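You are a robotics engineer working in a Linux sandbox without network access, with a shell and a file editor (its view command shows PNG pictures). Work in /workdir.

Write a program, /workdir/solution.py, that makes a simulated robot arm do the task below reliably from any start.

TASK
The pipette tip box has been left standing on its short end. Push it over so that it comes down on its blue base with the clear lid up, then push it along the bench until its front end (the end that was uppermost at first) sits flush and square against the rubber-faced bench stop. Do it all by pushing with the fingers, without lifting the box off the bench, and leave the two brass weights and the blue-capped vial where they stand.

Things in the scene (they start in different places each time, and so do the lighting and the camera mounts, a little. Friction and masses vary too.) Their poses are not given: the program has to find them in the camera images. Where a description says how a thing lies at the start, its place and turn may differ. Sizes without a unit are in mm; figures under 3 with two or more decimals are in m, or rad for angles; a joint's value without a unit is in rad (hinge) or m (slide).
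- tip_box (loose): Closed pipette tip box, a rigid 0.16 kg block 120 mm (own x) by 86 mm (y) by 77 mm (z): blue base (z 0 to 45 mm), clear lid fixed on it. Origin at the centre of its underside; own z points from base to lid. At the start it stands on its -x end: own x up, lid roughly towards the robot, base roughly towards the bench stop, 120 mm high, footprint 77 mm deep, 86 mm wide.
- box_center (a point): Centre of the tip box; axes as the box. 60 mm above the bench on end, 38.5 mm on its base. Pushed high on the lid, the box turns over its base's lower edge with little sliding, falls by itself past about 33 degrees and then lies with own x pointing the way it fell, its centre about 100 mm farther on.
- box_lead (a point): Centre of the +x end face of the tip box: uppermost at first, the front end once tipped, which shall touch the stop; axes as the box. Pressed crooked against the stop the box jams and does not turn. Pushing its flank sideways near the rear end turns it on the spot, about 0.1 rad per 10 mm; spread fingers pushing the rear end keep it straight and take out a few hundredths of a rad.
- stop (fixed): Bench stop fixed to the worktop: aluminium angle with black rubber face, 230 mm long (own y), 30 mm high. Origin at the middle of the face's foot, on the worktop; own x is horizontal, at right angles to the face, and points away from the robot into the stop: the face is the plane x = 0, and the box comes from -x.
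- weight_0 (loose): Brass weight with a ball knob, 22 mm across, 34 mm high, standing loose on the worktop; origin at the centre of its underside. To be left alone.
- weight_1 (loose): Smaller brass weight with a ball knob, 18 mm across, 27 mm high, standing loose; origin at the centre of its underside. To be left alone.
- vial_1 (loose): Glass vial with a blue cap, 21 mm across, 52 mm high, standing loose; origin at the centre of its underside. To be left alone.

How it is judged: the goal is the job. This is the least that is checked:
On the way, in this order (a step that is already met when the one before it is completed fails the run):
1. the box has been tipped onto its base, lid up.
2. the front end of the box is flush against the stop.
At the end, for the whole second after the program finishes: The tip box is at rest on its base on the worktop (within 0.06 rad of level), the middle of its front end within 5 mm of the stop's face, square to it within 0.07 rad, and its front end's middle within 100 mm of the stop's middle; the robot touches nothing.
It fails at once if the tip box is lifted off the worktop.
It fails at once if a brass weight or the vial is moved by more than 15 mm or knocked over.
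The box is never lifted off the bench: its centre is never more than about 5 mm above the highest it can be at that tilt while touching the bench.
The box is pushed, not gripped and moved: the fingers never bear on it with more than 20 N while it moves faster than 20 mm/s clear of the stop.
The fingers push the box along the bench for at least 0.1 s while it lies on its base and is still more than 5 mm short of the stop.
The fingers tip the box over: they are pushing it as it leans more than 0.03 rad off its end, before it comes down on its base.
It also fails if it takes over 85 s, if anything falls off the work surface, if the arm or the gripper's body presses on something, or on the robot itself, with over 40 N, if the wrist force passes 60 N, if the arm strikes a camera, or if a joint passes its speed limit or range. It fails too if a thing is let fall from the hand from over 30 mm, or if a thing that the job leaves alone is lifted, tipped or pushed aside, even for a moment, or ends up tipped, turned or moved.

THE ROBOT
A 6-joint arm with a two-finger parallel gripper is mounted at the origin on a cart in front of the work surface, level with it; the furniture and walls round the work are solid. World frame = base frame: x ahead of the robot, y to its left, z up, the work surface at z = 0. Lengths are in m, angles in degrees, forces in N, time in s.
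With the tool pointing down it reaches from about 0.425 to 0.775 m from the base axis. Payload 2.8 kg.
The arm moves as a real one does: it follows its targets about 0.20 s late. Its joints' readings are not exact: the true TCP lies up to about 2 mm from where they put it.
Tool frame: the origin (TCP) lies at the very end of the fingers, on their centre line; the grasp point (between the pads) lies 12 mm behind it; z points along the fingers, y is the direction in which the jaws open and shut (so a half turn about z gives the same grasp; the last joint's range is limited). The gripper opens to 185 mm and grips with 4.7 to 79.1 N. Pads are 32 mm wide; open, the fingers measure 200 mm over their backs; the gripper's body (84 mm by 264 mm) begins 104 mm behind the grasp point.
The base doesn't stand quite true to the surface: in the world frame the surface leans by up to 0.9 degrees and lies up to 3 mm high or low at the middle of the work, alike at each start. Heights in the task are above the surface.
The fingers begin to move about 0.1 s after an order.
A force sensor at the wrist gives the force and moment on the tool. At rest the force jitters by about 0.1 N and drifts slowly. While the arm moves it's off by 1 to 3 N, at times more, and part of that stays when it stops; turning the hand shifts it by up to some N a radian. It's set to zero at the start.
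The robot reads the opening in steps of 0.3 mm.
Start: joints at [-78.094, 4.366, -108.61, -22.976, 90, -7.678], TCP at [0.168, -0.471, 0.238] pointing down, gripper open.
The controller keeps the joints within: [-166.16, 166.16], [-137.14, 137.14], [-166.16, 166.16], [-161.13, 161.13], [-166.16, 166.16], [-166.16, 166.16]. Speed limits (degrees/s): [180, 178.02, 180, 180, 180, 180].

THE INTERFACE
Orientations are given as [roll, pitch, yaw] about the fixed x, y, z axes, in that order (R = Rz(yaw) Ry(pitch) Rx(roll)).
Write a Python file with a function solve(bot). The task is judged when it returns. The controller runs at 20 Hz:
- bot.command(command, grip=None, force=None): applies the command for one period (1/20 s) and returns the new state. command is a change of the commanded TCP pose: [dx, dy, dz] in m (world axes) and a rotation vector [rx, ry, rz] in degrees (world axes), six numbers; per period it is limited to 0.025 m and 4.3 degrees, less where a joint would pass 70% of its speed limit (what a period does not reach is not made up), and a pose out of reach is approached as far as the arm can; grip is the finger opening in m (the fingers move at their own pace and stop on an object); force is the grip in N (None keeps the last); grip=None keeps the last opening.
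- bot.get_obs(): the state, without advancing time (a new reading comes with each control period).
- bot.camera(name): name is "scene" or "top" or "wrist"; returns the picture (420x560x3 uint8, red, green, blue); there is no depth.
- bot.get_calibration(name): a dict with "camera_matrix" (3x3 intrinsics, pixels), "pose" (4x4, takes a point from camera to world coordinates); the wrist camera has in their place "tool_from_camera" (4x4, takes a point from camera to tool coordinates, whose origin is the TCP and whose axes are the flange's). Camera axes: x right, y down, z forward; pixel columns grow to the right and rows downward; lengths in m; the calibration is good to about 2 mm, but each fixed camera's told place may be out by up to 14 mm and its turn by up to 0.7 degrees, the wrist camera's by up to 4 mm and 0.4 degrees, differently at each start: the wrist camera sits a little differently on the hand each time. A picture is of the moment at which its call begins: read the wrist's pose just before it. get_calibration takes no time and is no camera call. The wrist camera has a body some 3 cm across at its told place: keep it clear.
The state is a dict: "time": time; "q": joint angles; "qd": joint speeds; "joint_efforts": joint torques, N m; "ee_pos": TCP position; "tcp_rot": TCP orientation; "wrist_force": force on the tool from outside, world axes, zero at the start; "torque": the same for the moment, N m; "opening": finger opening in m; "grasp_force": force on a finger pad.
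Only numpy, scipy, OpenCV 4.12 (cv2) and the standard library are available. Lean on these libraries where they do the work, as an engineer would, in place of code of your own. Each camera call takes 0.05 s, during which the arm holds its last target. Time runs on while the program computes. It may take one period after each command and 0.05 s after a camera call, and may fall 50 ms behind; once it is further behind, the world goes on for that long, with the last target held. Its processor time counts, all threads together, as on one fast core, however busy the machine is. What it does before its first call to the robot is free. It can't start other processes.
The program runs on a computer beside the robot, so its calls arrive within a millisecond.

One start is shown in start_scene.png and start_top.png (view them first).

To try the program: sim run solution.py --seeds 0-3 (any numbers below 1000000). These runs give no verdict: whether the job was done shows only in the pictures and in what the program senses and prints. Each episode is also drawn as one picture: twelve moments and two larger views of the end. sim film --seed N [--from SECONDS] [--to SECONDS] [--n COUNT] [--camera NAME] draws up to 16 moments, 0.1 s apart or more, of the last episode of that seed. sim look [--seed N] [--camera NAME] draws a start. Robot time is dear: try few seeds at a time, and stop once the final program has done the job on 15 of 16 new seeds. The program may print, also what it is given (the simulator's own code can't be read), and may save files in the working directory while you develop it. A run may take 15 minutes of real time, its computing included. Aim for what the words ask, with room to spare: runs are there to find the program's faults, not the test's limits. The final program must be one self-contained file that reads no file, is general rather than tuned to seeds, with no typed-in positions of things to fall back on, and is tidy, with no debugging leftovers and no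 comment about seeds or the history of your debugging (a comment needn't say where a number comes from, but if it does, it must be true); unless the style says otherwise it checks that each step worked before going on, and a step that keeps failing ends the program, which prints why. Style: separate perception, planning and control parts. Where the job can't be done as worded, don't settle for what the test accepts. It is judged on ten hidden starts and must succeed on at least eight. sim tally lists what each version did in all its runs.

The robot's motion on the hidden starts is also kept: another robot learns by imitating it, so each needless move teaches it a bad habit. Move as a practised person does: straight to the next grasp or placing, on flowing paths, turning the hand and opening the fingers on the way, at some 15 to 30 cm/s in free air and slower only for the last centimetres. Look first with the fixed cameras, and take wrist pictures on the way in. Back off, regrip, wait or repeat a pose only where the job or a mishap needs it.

View /workdir/start_scene.png

View /workdir/start_top.png

```bash
cd /workdir; ls -la; sim --help; sim tally; python3 -c "import cv2,scipy,numpy;print(cv2.__version__,scipy.__version__,numpy.__version__)"; nproc
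```

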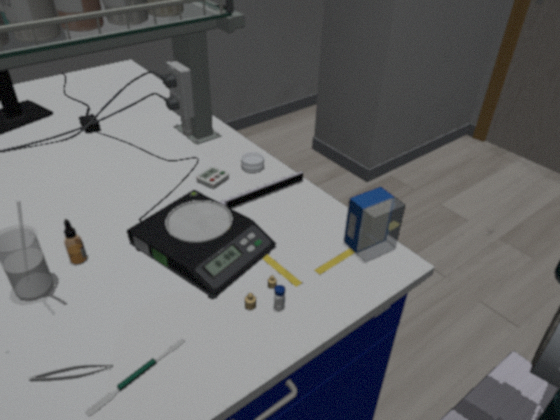

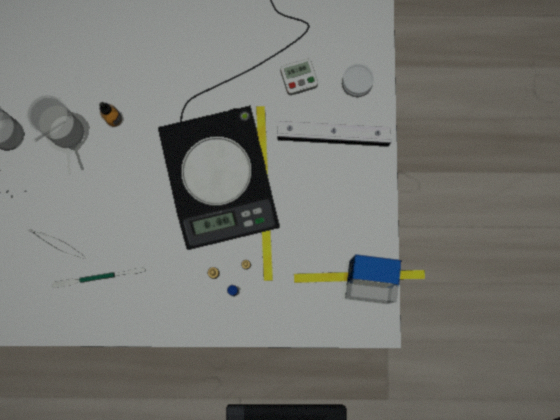

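```text
total 712
drwxr-xr-x  3 agent agent   4096 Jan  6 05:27 .
drwxr-xr-x 23 root  root    4096 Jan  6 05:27 ..
drwxr-xr-x  2 agent agent   4096 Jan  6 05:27 pics
-rw-r--r--  1 agent agent 374434 Jan  1  1970 start_scene.png
-rw-r--r--  1 agent agent 338194 Jan  1  1970 start_top.png
usage: sim [-h] {run,look,film,tally} ...

positional arguments:
  {run,look,film,tally}

options:
  -h, --help            show this help message and exit
no runs yet
4.12.0 1.16.1 2.3.5
4
```

```bash
cd /workdir; sim run --help; sim look --help; sim film --help; mkdir -p dev; cat > dev/cap.py <<'E'
import pickle,time,numpy as np
def solve(bot):
    d={n:(bot.camera(n),bot.get_calibration(n)) for n in ("scene","top","wrist")}
    d['obs']=bot.get_obs()
    np.set_printoptions(precision=4,suppress=True)
    for n in ("scene","top","wrist"): print(n,d[n][1])
    print(d['obs'])
    pickle.dump(d,open('/workdir/dev/cap_%d.pkl'%(time.time()*1000),'wb'))
E
sim run dev/cap.py --seeds 0-1; ls dev pics
```

```text
usage: sim run [-h] [--seeds SEEDS] [--film] program

positional arguments:
  program

options:
  -h, --help     show this help message and exit
  --seeds SEEDS
  --film
usage: sim look [-h] [--seed SEED] [--camera CAMERA]

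options:
  -h, --help       show this help message and exit
  --seed SEED
  --camera CAMERA
usage: sim film [-h] [--seed SEED] [--from START] [--to STOP] [--n N]
                [--camera CAMERA]

options:
  -h, --help       show this help message and exit
  --seed SEED
  --from START
  --to STOP
  --n N
  --camera CAMERA
seed 0: ran (1.45 s)
  peaks (forces smoothed over 0.04 s; joint_speed as a share of its limit): {'wrist_N': 0.16, 'joint_speed': 0.0}
  printed:
    scene {'camera_matrix': array([[467.9682,   0.    , 276.9843],
           [  0.    , 467.9682, 209.1763],
           [  0.    ,   0.    ,   1.    ]]), 'pose': array([[-0.6467, -0.4462,  0.6186, -0.0042],
           [-0.7625,  0.3991, -0.5093,  0.4841],
           [-0.0197, -0.801 , -0.5983,  0.6505],
           [ 0.    ,  0.    ,  0.    ,  1.    ]])}
    top {'camera_matrix': array([[711.2206,   0.    , 278.413 ],
           [  0.    , 711.2206, 215.5595],
           [  0.    ,   0.    ,   1.    ]]), 'pose': array([[-0.0031, -0.9901,  0.1406,  0.425 ],
           [-1.    ,  0.0017, -0.0097,  0.0594],
           [ 0.0094, -0.1406, -0.99  ,  1.4023],
           [ 0.    ,  0.    ,  0.    ,  1.    ]])}
    wrist {'camera_matrix': array([[376.4809,   0.    , 277.9318],
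           [  0.    , 376.4809, 209.6327],
           [  0.    ,   0.    ,   1.    ]]), 'tool_from_camera': array([[-0.0006, -0.9767, -0.2147,  0.0698],
           [ 1.    , -0.0008,  0.001 ,  0.0011],
           [-0.0011, -0.2147,  0.9767, -0.2104],
           [ 0.    ,  0.    ,  0.    ,  1.    ]])}
    {'time': 0.15, 'q': array([ -78.0927,    4.398 , -108.6588,  -22.9444,   89.9989,   -7.6778]), 'qd': array([-0.0925, -0.0449, -0.1039,  0.0158, -0.0581, -0.0021]), 'joint_efforts': array([  0.0302, -20.7937,  24.5253,  -5.3776,   0.0277,   0.0274]), 'ee_pos': array([ 0.1675, -0.4706,  0.2377]), 'tcp_rot': array([-179.9861,    0.1116,  -70.4149]), 'wrist_force': array([-0.0225,  0.0886, -0.0384]), 'torque': array([ 0.0008,  0.0075, -0.0073]), 'grasp_force': 0.0, 'opening': 0.184704}
seed 1: ran (1.45 s)
  peaks (forces smoothed over 0.04 s; joint_speed as a share of its limit): {'wrist_N': 0.16, 'joint_speed': 0.0}
  printed:
    scene {'camera_matrix': array([[467.9682,   0.    , 276.9843],
           [  0.    , 467.9682, 209.1763],
           [  0.    ,   0.    ,   1.    ]]), 'pose': array([[-0.6057, -0.4704,  0.6417,  0.0154],
           [-0.7957,  0.3616, -0.4859,  0.5048],
           [-0.0035, -0.8049, -0.5934,  0.6454],
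           [ 0.    ,  0.    ,  0.    ,  1.    ]])}
    top {'camera_matrix': array([[711.2206,   0.    , 278.413 ],
           [  0.    , 711.2206, 215.5595],
           [  0.    ,   0.    ,   1.    ]]), 'pose': array([[-0.0189, -0.993 ,  0.1169,  0.415 ],
           [-0.9998,  0.018 , -0.0093,  0.0517],
           [ 0.0071, -0.117 , -0.9931,  1.3915],
           [ 0.    ,  0.    ,  0.    ,  1.    ]])}
    wrist {'camera_matrix': array([[376.4809,   0.    , 277.9318],
           [  0.    , 376.4809, 209.6327],
           [  0.    ,   0.    ,   1.    ]]), 'tool_from_camera': array([[-0.0006, -0.9767, -0.2147,  0.0698],
           [ 1.    , -0.0008,  0.001 ,  0.0011],
           [-0.0011, -0.2147,  0.9767, -0.2104],
           [ 0.    ,  0.    ,  0.    ,  1.    ]])}
    {'time': 0.15, 'q': array([ -78.0951,    4.3958, -108.6583,  -22.9456,   89.9997,   -7.6768]), 'qd': array([-0.0389,  0.0079,  0.0267, -0.1685, -0.0496,  0.014 ]), 'joint_efforts': array([  0.0599, -20.7502,  24.5684,  -5.3663,   0.0178,  -0.0278]), 'ee_pos': array([ 0.1675, -0.4706,  0.2377]), 'tcp_rot': array([-179.9858,    0.1076,  -70.4183]), 'wrist_force': array([0.0465, 0.0241, 0.01  ]), 'torque': array([-0.0004, -0.0043,  0.0098]), 'grasp_force': 0.0, 'opening': 0.184704}
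2 run
dev:
cap.py
cap_1799213337080.pkl
cap_1799213337117.pkl

pics:
```

```bash
cd /workdir; for s in 0 1 2 3 4 5 6 7 8 9 10 11; do sim look --seed $s --camera top; sim look --seed $s --camera scene; done; sim look --seed 0 --camera wrist; ls pics
```

```text
picture: /workdir/pics/look_1.png
picture: /workdir/pics/look_2.png
picture: /workdir/pics/look_3.png
picture: /workdir/pics/look_4.png
picture: /workdir/pics/look_5.png
picture: /workdir/pics/look_6.png
picture: /workdir/pics/look_7.png
picture: /workdir/pics/look_8.png
picture: /workdir/pics/look_9.png
picture: /workdir/pics/look_10.png
picture: /workdir/pics/look_11.png
picture: /workdir/pics/look_12.png
picture: /workdir/pics/look_13.png
picture: /workdir/pics/look_14.png
picture: /workdir/pics/look_15.png
picture: /workdir/pics/look_16.png
picture: /workdir/pics/look_17.png
picture: /workdir/pics/look_18.png
picture: /workdir/pics/look_19.png
picture: /workdir/pics/look_20.png
picture: /workdir/pics/look_21.png
picture: /workdir/pics/look_22.png
picture: /workdir/pics/look_23.png
picture: /workdir/pics/look_24.png
picture: /workdir/pics/look_25.png
look_1.png
look_10.png
look_11.png
look_12.png
look_13.png
look_14.png
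look_15.png
look_16.png
look_17.png
look_18.png
look_19.png
look_2.png
look_20.png
look_21.png
look_22.png
look_23.png
look_24.png
look_25.png
look_3.png
look_4.png
look_5.png
look_6.png
look_7.png
look_8.png
look_9.png
```

```bash
cd /workdir; python3 -c "
import cv2,numpy as np
T=[cv2.imread(f'pics/look_{2*i+1}.png') for i in range(12)];S=[cv2.imread(f'pics/look_{2*i+2}.png') for i in range(12)]
print(T[0].shape)
for n,L in(('T',T),('S',S)):
  cv2.imwrite(f'dev/{n}.png',np.vstack([np.hstack(L[i*3:i*3+3]) for i in range(4)]))
"
```

View /workdir/dev/T.png

View /workdir/dev/S.png

View /workdir/pics/look_25.png

```text
(420, 560, 3)
```

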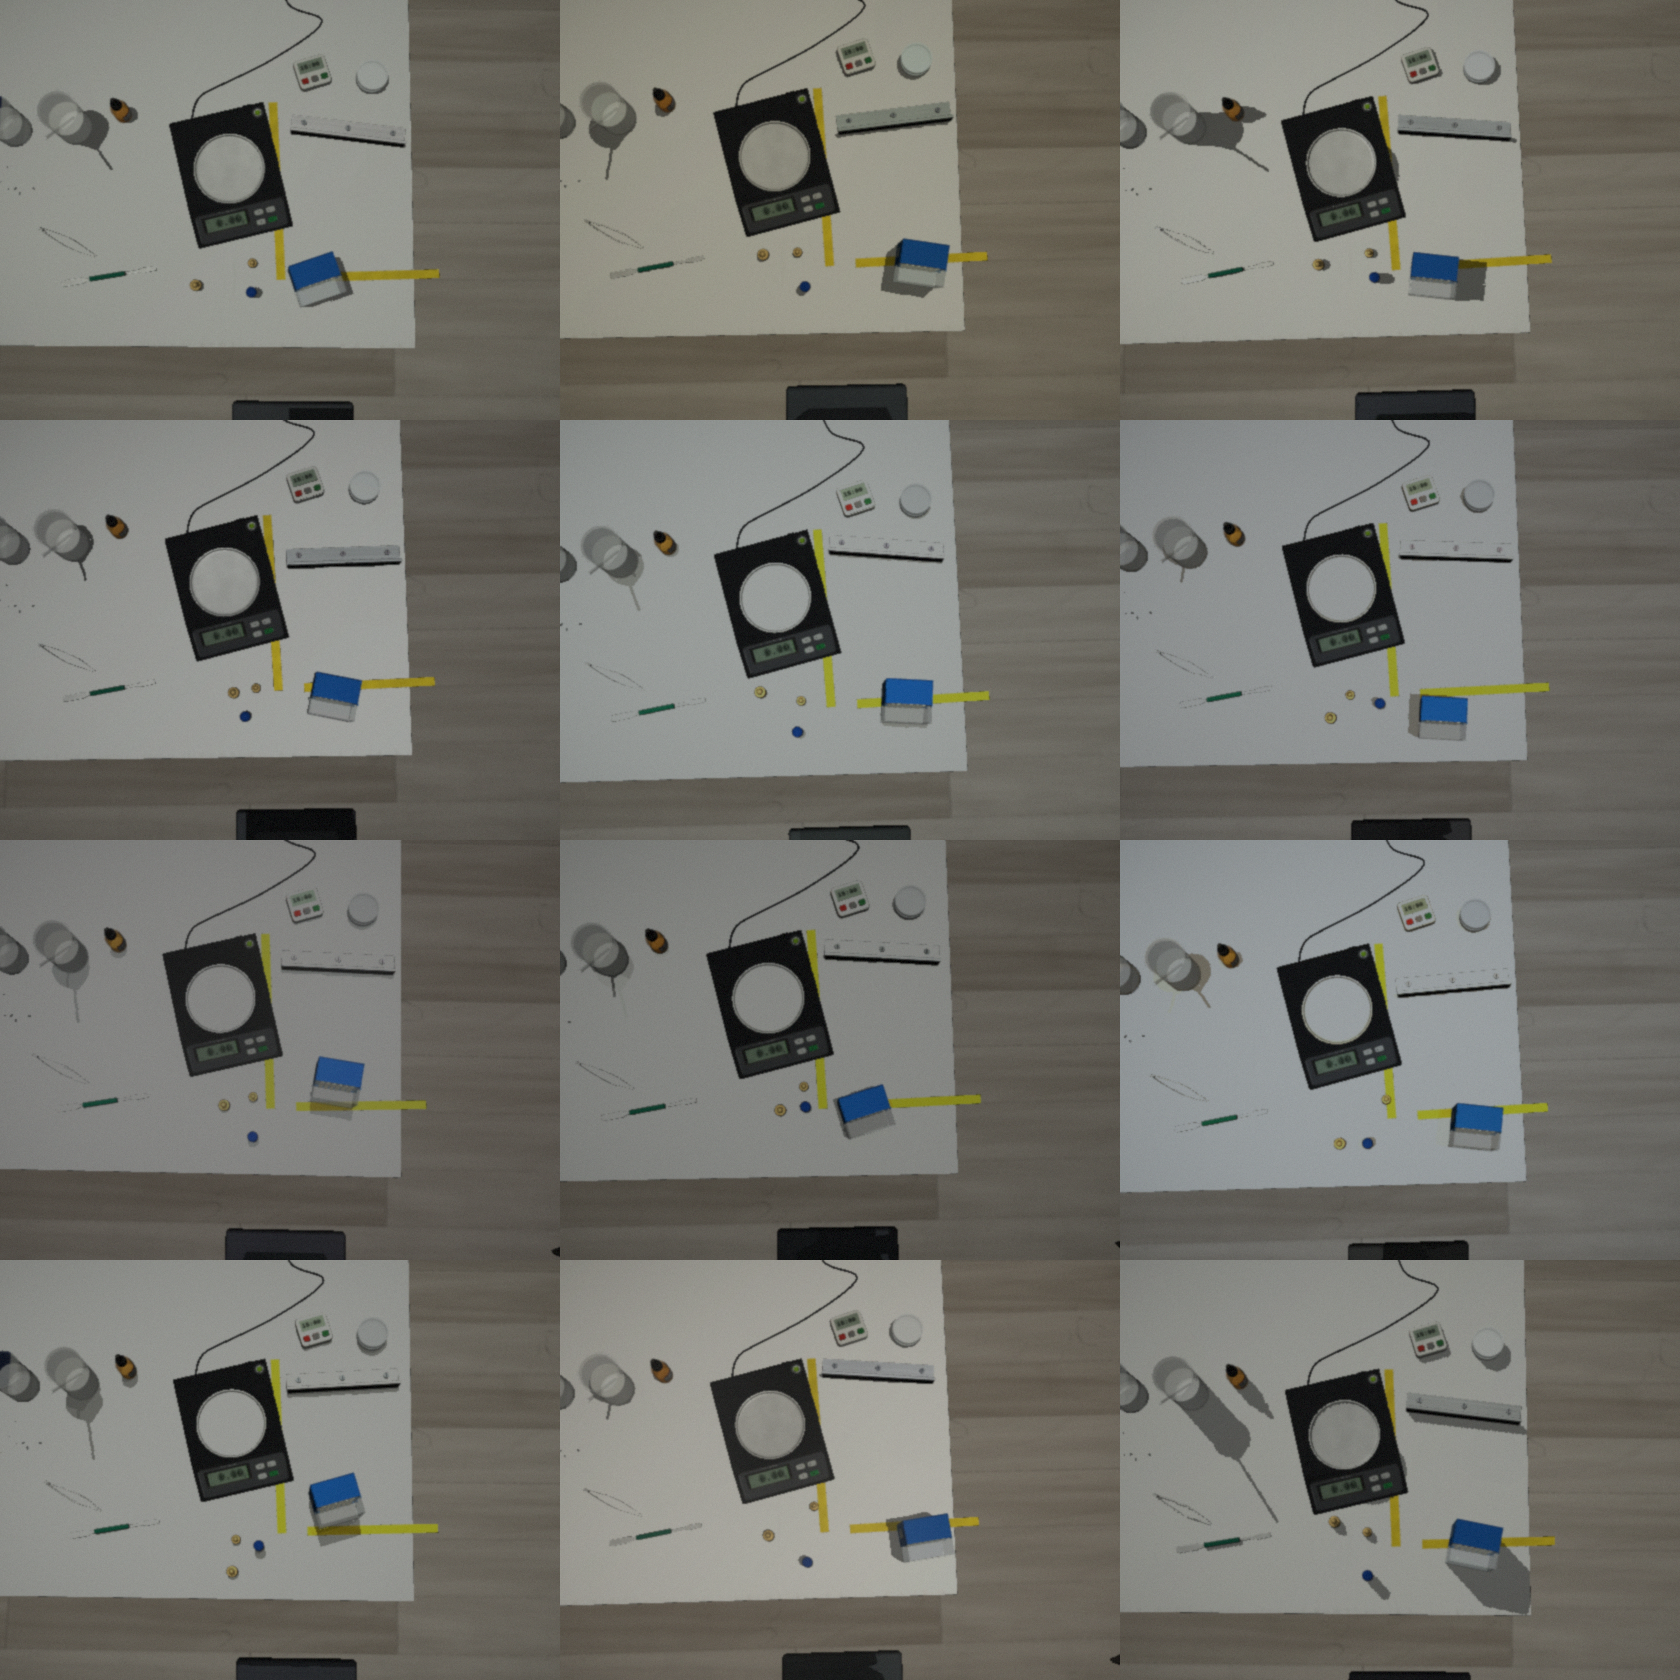

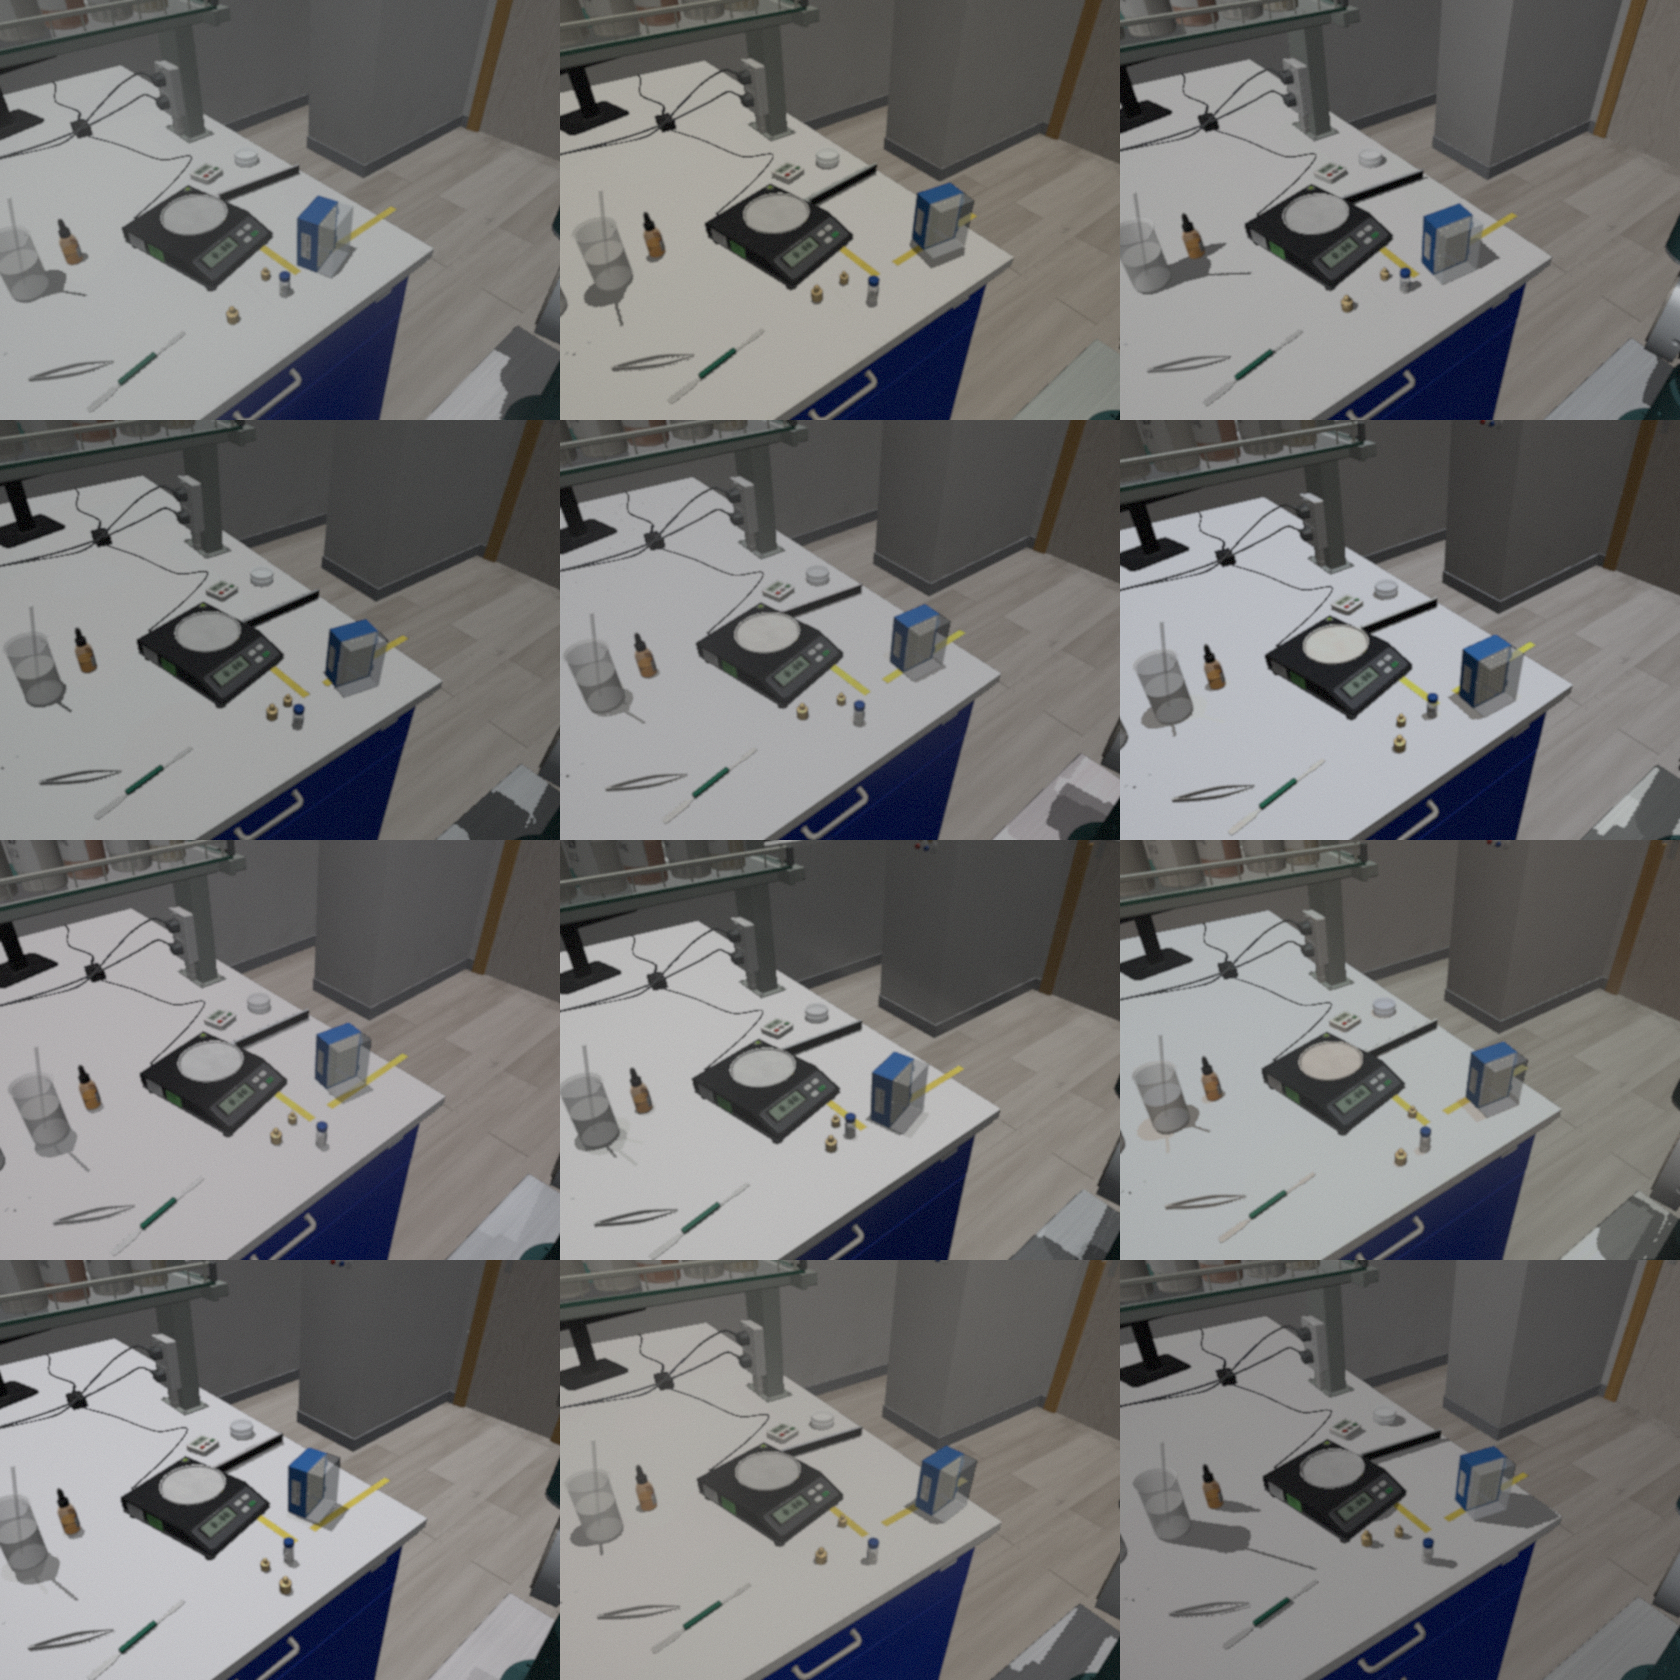

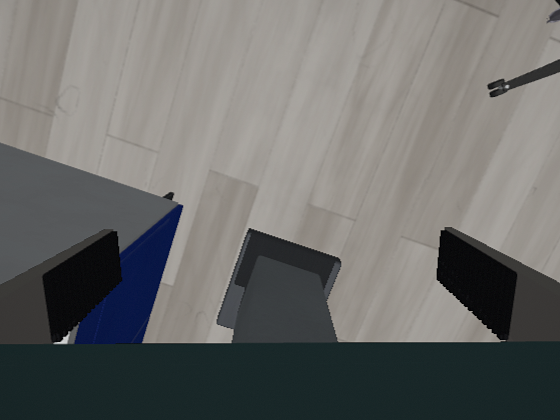

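```bash
cd /workdir; mkdir -p dev/top; for s in $(seq 0 79); do f=$(sim look --seed $s --camera top | awk '{print $2}'); mv $f dev/top/$s.png; done; rm pics/*; python3 -c "
import cv2,numpy as np
L=[cv2.resize(cv2.imread(f'dev/top/{i}.png')[90:350,170:430],None,fx=3,fy=3,interpolation=cv2.INTER_CUBIC) for i in (0,1,7,11)]
cv2.imwrite('dev/a.png',np.vstack([np.hstack(L[:2]),np.hstack(L[2:])]))
"
```

View /workdir/dev/a.png

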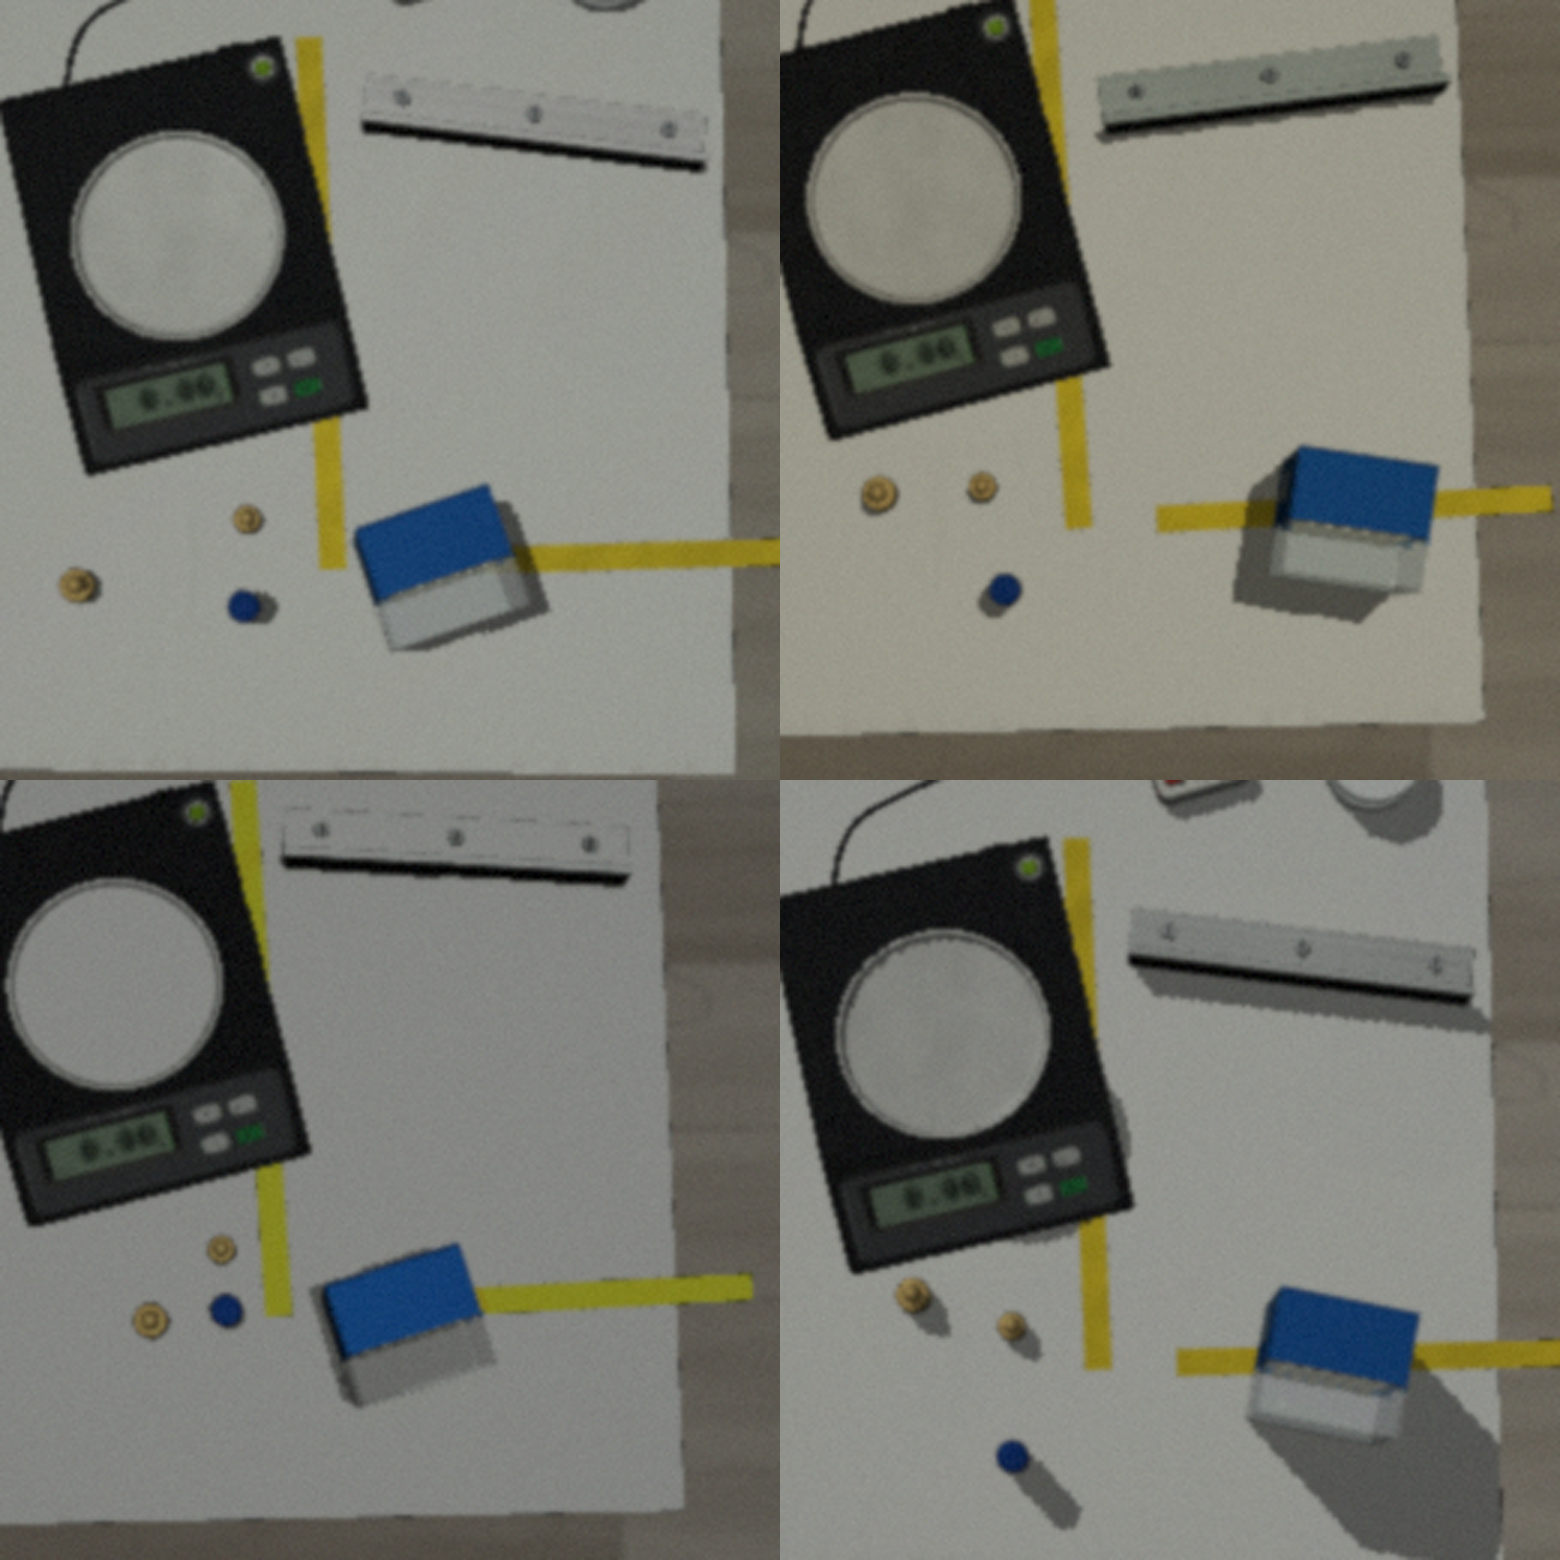

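```bash
cd /workdir; cat > dev/dist.py <<'E'
import cv2,numpy as np,pickle,glob
d=pickle.load(open(sorted(glob.glob('dev/cap_*.pkl'))[0],'rb'))
K=d['top'][1]['camera_matrix'];P=np.array(d['top'][1]['pose'])
def bp(uv,z):
    uv=np.array(uv,float).reshape(-1,2);r=(P[:3,:3]@np.linalg.inv(K)@np.c_[uv,np.ones(len(uv))].T).T
    return (P[:3,3]+r*((z-P[2,3])/r[:,2:]))[:,:2]
def rect(p):
    (c,(w,h),a)=cv2.minAreaRect((p*1000).astype('f4'));a=np.radians(a)
    if w>h: w,h,a=h,w,a+np.pi/2
    return np.array(c),w,h,(a+np.pi/2)%np.pi-np.pi/2
R=[]
for s in range(80):
    im=cv2.GaussianBlur(cv2.imread(f'dev/top/{s}.png'),(0,0),.7).astype('f4');b,g,r=cv2.split(im)
    white=np.median(im[20:80,20:180].max(2))
    m=((b-r)>0.35*b)&(b>.3*white)
    n,l,st,_=cv2.connectedComponentsWithStats(m.astype('u1'));k=1+st[1:,4].argmax()
    c,w,h,a=rect(bp(np.argwhere(l==k)[:,::-1],.12))
    n,l,st,_=cv2.connectedComponentsWithStats((im.max(2)<.36*white).astype('u1'))
    stop=None
    for k in range(1,n):
        if st[k,4]<150: continue
        p=bp(np.argwhere(l==k)[:,::-1],.015);q=rect(p)
        if 200<q[2]<250 and q[1]<25: stop=q
        if st[k,4]>3000 and q[0][0]>500 and q[0][1]>0: bal=q;bpnt=p*1000
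    if stop is None: print(s,'nostop');continue
    o=bal[0]-[700,130]
    f=np.array([np.cos(a),np.sin(a)]);L=np.array([-f[1],f[0]]);piv=c+22.5*f
    poly=np.array([piv+43*L,piv+43*L+120*f,piv-43*L+120*f,piv-43*L],'f4')
    cl=min(-cv2.pointPolygonTest(poly,tuple(map(float,p)),True) for p in cv2.convexHull(bpnt.astype('f4'))[:,0])
    n_=np.array([np.cos(stop[3]),np.sin(stop[3])]);t=np.array([-n_[1],n_[0]])
    R.append([s,*(c-16*f-o),a,*(stop[0]-o),stop[3],a-stop[3],(stop[0]-piv-120*f)@n_,(piv+120*f-stop[0])@t,cl,w,h,stop[1],stop[2]])
np.set_printoptions(precision=2,suppress=True,linewidth=200,threshold=1e6)
R=np.array(R);print(R);print(R.min(0));print(R.max(0));print(bal)
E
python3 dev/dist.py
```

```text
54 nostop
[[   0.    488.52  -27.79    0.3   766.83 -101.04   -0.14    0.44  142.47  101.34  -37.38   45.03   87.09    5.3   222.61]
 [   1.    489.3  -138.24   -0.16  765.57 -105.42    0.11   -0.27  125.29  -45.11  120.56   44.69   85.3     7.19  222.5 ]
 [   2.    482.16  -36.07   -0.14  760.19  -90.3    -0.09   -0.05  123.37   21.75   21.85   43.84   83.14    6.44  219.91]
 [   3.    477.55  -67.72   -0.21  740.25 -101.16    0.02   -0.23  107.69    2.09   60.99   44.83   83.81    5.92  217.55]
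 [   4.    501.99 -109.4    -0.04  789.23  -85.36   -0.09    0.05  125.56  -42.25   80.45   46.83   87.18    5.87  220.01]
 [   5.    454.3   -53.25   -0.07  766.08  -92.42   -0.05   -0.02  154.91   20.41   33.81   43.51   84.04    5.91  217.44]
 [   6.    535.86  -83.57   -0.19  763.18  -99.35   -0.07   -0.12   70.57  -18.97   66.5    43.95   83.71    4.34  215.94]
 [   7.    479.43  -49.8     0.29  782.61  -91.73   -0.07    0.36  157.03   77.55  -22.81   45.55   87.17    7.26  222.3 ]
 [   8.    476.24 -123.15   -0.11  745.04  -97.1     0.07   -0.19  114.29  -35.54  104.94   45.65   85.59    5.09  216.33]
 [   9.    550.2   -60.98    0.25  777.73  -89.55    0.04    0.21   71.34   71.2    17.57   44.08   85.44    7.06  218.58]
 [  10.    480.38 -154.      0.14  798.57  -80.63   -0.08    0.21  156.78  -63.85  104.84   43.29   86.21    6.7   216.45]
 [  11.    490.91 -103.68   -0.2   249.65   15.54   -0.02   -0.18 -399.51 -142.9    94.02   47.09   88.9    14.72  226.39]
 [  12.    535.19  -83.65   -0.11  750.54  -98.89   -0.12    0.01   57.11   -9.41   63.41   45.06   85.63    5.94  218.17]
 [  13.    506.75  -16.31   -0.22  791.74 -103.18   -0.05   -0.17  132.9    44.96    3.46   44.43   83.29    5.86  222.38]
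 [  14.    449.64 -153.11    0.08  250.43   -4.1    -0.02    0.1  -359.88 -129.21  106.45   45.28   85.92   20.25  228.41]
 [  15.    527.12  -86.96   -0.03  763.16  -92.32   -0.11    0.09   77.24   -7.57   57.5    44.95   86.11    4.88  222.14]
 [  16.    456.42 -142.65    0.17  778.87  -99.52   -0.05    0.22  165.12  -24.96   88.9    42.92   85.62    6.97  217.94]
 [  17.    519.14 -129.17   -0.02  773.31  -93.23   -0.03    0.01   94.5   -41.68   97.92   43.2    84.96    5.85  219.92]
 [  18.    471.21 -111.8     0.02  761.2   -92.56   -0.11    0.13  129.12  -29.66   80.1    46.01   84.99    6.46  216.3 ]
 [  19.    526.42  -87.47    0.03  774.83  -84.56   -0.1     0.13   89.73   -7.13   55.2    42.99   85.51    6.37  218.13]
 [  20.    516.73 -122.52    0.28  753.18  -95.15    0.01    0.28   84.21   17.65   58.4    43.14   88.08    3.79  217.35]
 [  21.    493.87  -34.57   -0.16  773.27  -88.4    -0.14   -0.03  125.7    10.84   24.6    44.05   83.26    6.62  216.68]
 [  22.    482.41  -38.62    0.23  740.27 -101.9     0.01    0.22  102.94  100.1   -17.63   44.16   84.17    3.96  216.94]
 [  23.    530.68 -103.62   -0.13  755.12  -90.41   -0.14    0.01   61.86  -43.58   84.45   47.72   88.6     6.65  217.08]
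 [  24.    439.93  -63.84   -0.16  732.79 -105.     -0.02   -0.14  136.57   14.05   58.85   45.7    86.86    4.02  221.22]
 [  25.    487.45 -105.78    0.05  751.97  -94.83   -0.07    0.12  105.74  -10.58   73.93   42.61   84.78    5.61  215.74]
 [  26.    467.32  -68.5    -0.2   746.87 -102.44    0.04   -0.24  124.03    7.21   63.27   45.23   83.25    4.51  217.69]
 [  27.    514.43 -121.63   -0.21  732.19  -95.57   -0.08   -0.12   57.61  -63.6   109.83   44.16   84.55    7.05  217.38]
 [  28.    433.16  -98.57    0.26  785.68  -84.89   -0.11    0.37  201.31    6.43   36.76   44.68   88.99    7.63  220.7 ]
 [  29.    511.91  -66.13    0.07  751.02  -99.75   -0.07    0.14   83.99   38.47   29.62   44.41   84.9     6.01  219.2 ]
 [  30.    459.21  -23.7    -0.07  730.53  -99.87   -0.02   -0.05  114.29   63.72    5.23   43.64   83.12    4.02  217.18]
 [  31.    519.96  -59.52   -0.05  784.7   -90.59   -0.03   -0.02  107.15   19.08   34.68   44.68   84.84    8.92  217.95]
 [  32.    458.86 -134.55   -0.12  756.82  -98.66   -0.06   -0.06  137.13  -62.24  119.71   43.98   85.17    5.07  217.4 ]
 [  33.    468.26 -137.51   -0.02  259.07    1.85   -0.02    0.   -370.44 -134.91  109.66   44.24   87.38   23.94  224.77]
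 [  34.    470.1   -76.45    0.16  755.78  -95.48    0.05    0.11  126.98   49.89   21.67   43.45   84.78    4.28  218.32]
 [  35.    516.12 -138.52    0.11  761.04  -98.71    0.08    0.03   88.93  -15.32   99.61   44.23   86.76    4.01  216.81]
 [  36.    477.1  -119.49    0.12  247.78    6.66   -0.02    0.14 -388.78  -99.61   73.85   44.12   86.45   22.09  224.75]
 [  37.    513.5  -150.8    -0.39  780.57  -94.69    0.01   -0.4   121.77 -114.38  144.92   44.79   85.76    6.05  217.96]
 [  38.    462.14 -114.08   -0.02  246.31    2.83   -0.02    0.   -376.64 -112.37   86.3    44.3    89.13   22.09  226.61]
 [  39.    531.58  -48.52   -0.02  773.73 -101.23   -0.04    0.02   85.73   46.15   19.06   45.05   82.84    5.12  219.91]
 [  40.    480.55  -81.14   -0.18  773.18 -101.77   -0.14   -0.04  134.24  -27.51   72.31   44.58   86.71    6.8   223.  ]
 [  41.    556.19 -129.45    0.09  252.52   11.02   -0.02    0.11 -463.98 -116.99   95.05   43.09   88.25   16.56  226.44]
 [  42.    508.43 -114.8     0.03  247.16   16.98   -0.02    0.05 -422.16 -118.41   85.61   43.95   85.93   18.39  228.21]
 [  43.    444.71 -160.38   -0.2   776.12  -92.36    0.09   -0.29  183.96  -84.09  157.36   44.15   85.89    5.08  219.43]
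 [  44.    459.41  -26.47   -0.02  757.99 -103.2     0.11   -0.13  131.46   88.24   -0.94   42.57   82.15    6.43  219.86]
 [  45.    520.76 -100.28    0.03  778.75  -99.97    0.07   -0.04   99.03   11.16   67.01   46.34   88.55    7.14  218.78]
 [  46.    526.9  -134.67    0.14  795.05 -102.68    0.03    0.11  111.39   -7.15   90.9    45.33   86.44    6.09  220.81]
 [  47.    566.29  -96.33    0.3   785.58 -101.14   -0.08    0.38   71.89   47.05   44.75   45.13   90.79    7.1   224.24]
 [  48.    491.95  -62.88    0.15  773.32  -94.87    0.05    0.1   121.67   61.76   14.6    43.45   83.85    6.55  218.09]
 [  49.    532.86 -121.42    0.31  734.37 -102.89   -0.02    0.33   51.12   29.07   67.99   44.57   85.8     2.01  216.97]
 [  50.    460.81  -58.13    0.03  768.07  -99.67    0.08   -0.05  144.62   58.8    25.96   43.46   86.42    6.56  220.7 ]
 [  51.    491.33 -135.66    0.06  775.87 -100.88   -0.11    0.17  123.05  -37.85   99.32   47.51   90.49    6.15  220.68]
 [  52.    461.6   -39.42   -0.25  766.05  -97.04   -0.13   -0.12  152.01   -1.2    41.18   43.88   83.56    5.45  216.78]
 [  53.    511.77  -91.87    0.19  730.5  -104.21    0.07    0.11   59.7    46.38   44.79   46.22   87.64    6.54  220.64]
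 [  55.    508.81  -96.22    0.19  757.86  -95.66   -0.07    0.25   95.04   22.93   43.95   44.79   85.33    7.77  219.53]
 [  56.    513.64  -89.94   -0.02  756.57  -99.08    0.06   -0.08   83.92   11.43   60.1    44.72   86.3     6.22  216.5 ]
 [  57.    511.54 -149.93    0.13  250.73    6.99   -0.02    0.15 -420.54 -127.35  107.21   49.     92.33   18.41  226.51]
 [  58.    541.57 -153.53   -0.28  738.61  -96.03   -0.1    -0.18   34.65 -105.48  139.07   42.91   83.5     3.47  215.75]
 [  59.    506.52 -158.85    0.12  773.67  -89.35   -0.03    0.15  108.2   -53.48  114.77   45.56   92.8     5.92  217.27]
 [  60.    550.93  -50.97    0.45  761.45 -104.14    0.09    0.36   56.36  128.51  -20.7    45.69   88.17    5.22  221.51]
 [  61.    493.55  -66.04    0.19  773.41  -97.48    0.05    0.13  120.76   67.29   11.87   46.12   88.55    6.09  222.61]
 [  62.    508.35  -74.13    0.2   774.75  -96.16   -0.07    0.26  114.18   45.52   23.48   45.73   87.23    5.08  217.62]
 [  63.    429.55  -51.86   -0.07  727.23  -99.96   -0.02   -0.05  140.17   35.18   36.39   42.58   83.08    4.    214.78]
 [  64.    449.69 -122.85   -0.09  265.32    7.5    -0.11    0.02 -356.09 -105.61  107.08   44.73   87.27   23.53  223.8 ]
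 [  65.    503.85  -59.64   -0.29  753.08 -100.52   -0.07   -0.21   96.64  -11.13   53.1    44.85   84.1     5.69  219.41]
 [  66.    514.16  -32.05    0.1   769.11  -97.45    0.02    0.08   95.62   83.54   -7.36   44.76   83.47    4.84  217.91]
 [  67.    457.05  -87.84   -0.04  769.38  -89.93   -0.07    0.03  153.31  -14.29   66.25   42.37   85.61    6.98  217.81]
 [  68.    455.86 -117.27   -0.21  739.44  -97.85   -0.02   -0.19  127.51  -54.08  117.5    43.01   87.62    4.    216.69]
 [  69.    541.35 -108.91   -0.09  775.61  -97.16    0.05   -0.14   77.65  -22.34   84.9    44.09   84.38    5.1   216.44]
 [  70.    466.31  -56.33   -0.3   761.13  -94.73    0.07   -0.37  143.6     2.11   64.59   44.2    84.03    3.65  216.42]
 [  71.    483.46 -134.61   -0.17  758.93 -100.54    0.     -0.18  119.6   -60.53  158.09   41.03   81.25    4.87  217.87]
 [  72.    448.58 -104.07   -0.29  754.06  -93.8    -0.12   -0.18  146.19  -73.42  115.04   44.04   85.29    4.83  218.24]
 [  73.    434.7  -127.38   -0.15  763.31  -99.33    0.09   -0.24  175.76  -36.67  120.84   45.91   89.4     7.3   217.13]
 [  74.    500.42 -107.49    0.07  798.36 -104.12    0.03    0.04  139.55   11.62   68.06   45.77   86.6     6.21  222.59]
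 [  75.    502.37 -133.72    0.23  755.89 -102.39    0.02    0.21   99.16    6.94   78.     42.98   83.5     7.53  215.47]
 [  76.    455.27 -157.68    0.13  762.73  -99.47    0.03    0.1   151.46  -32.74  107.63   43.13   89.73    6.06  222.26]
 [  77.    516.51 -146.94   -0.32  785.06  -93.84   -0.06   -0.26  112.12 -109.54  136.2    44.42   84.55    5.69  216.3 ]
 [  78.    483.14  -47.42   -0.02  761.4   -95.66    0.05   -0.07  117.26   51.46   19.92   44.45   85.86    5.52  219.97]
 [  79.    421.59 -113.84   -0.03  248.73   11.47   -0.02   -0.01 -333.82 -124.11  135.87   44.03   83.32   16.55  226.41]]
[   0.    421.59 -160.38   -0.39  246.31 -105.42   -0.14   -0.4  -463.98 -142.9   -37.38   41.03   81.25    2.01  214.78]
[ 79.   566.29 -16.31   0.45 798.57  16.98   0.11   0.44 201.31 128.51 158.09  49.    92.8   23.94 228.41]
(array([650.33, 161.43]), 186.47608947753906, 251.43650817871094, np.float64(-1.3694728998461345))
```

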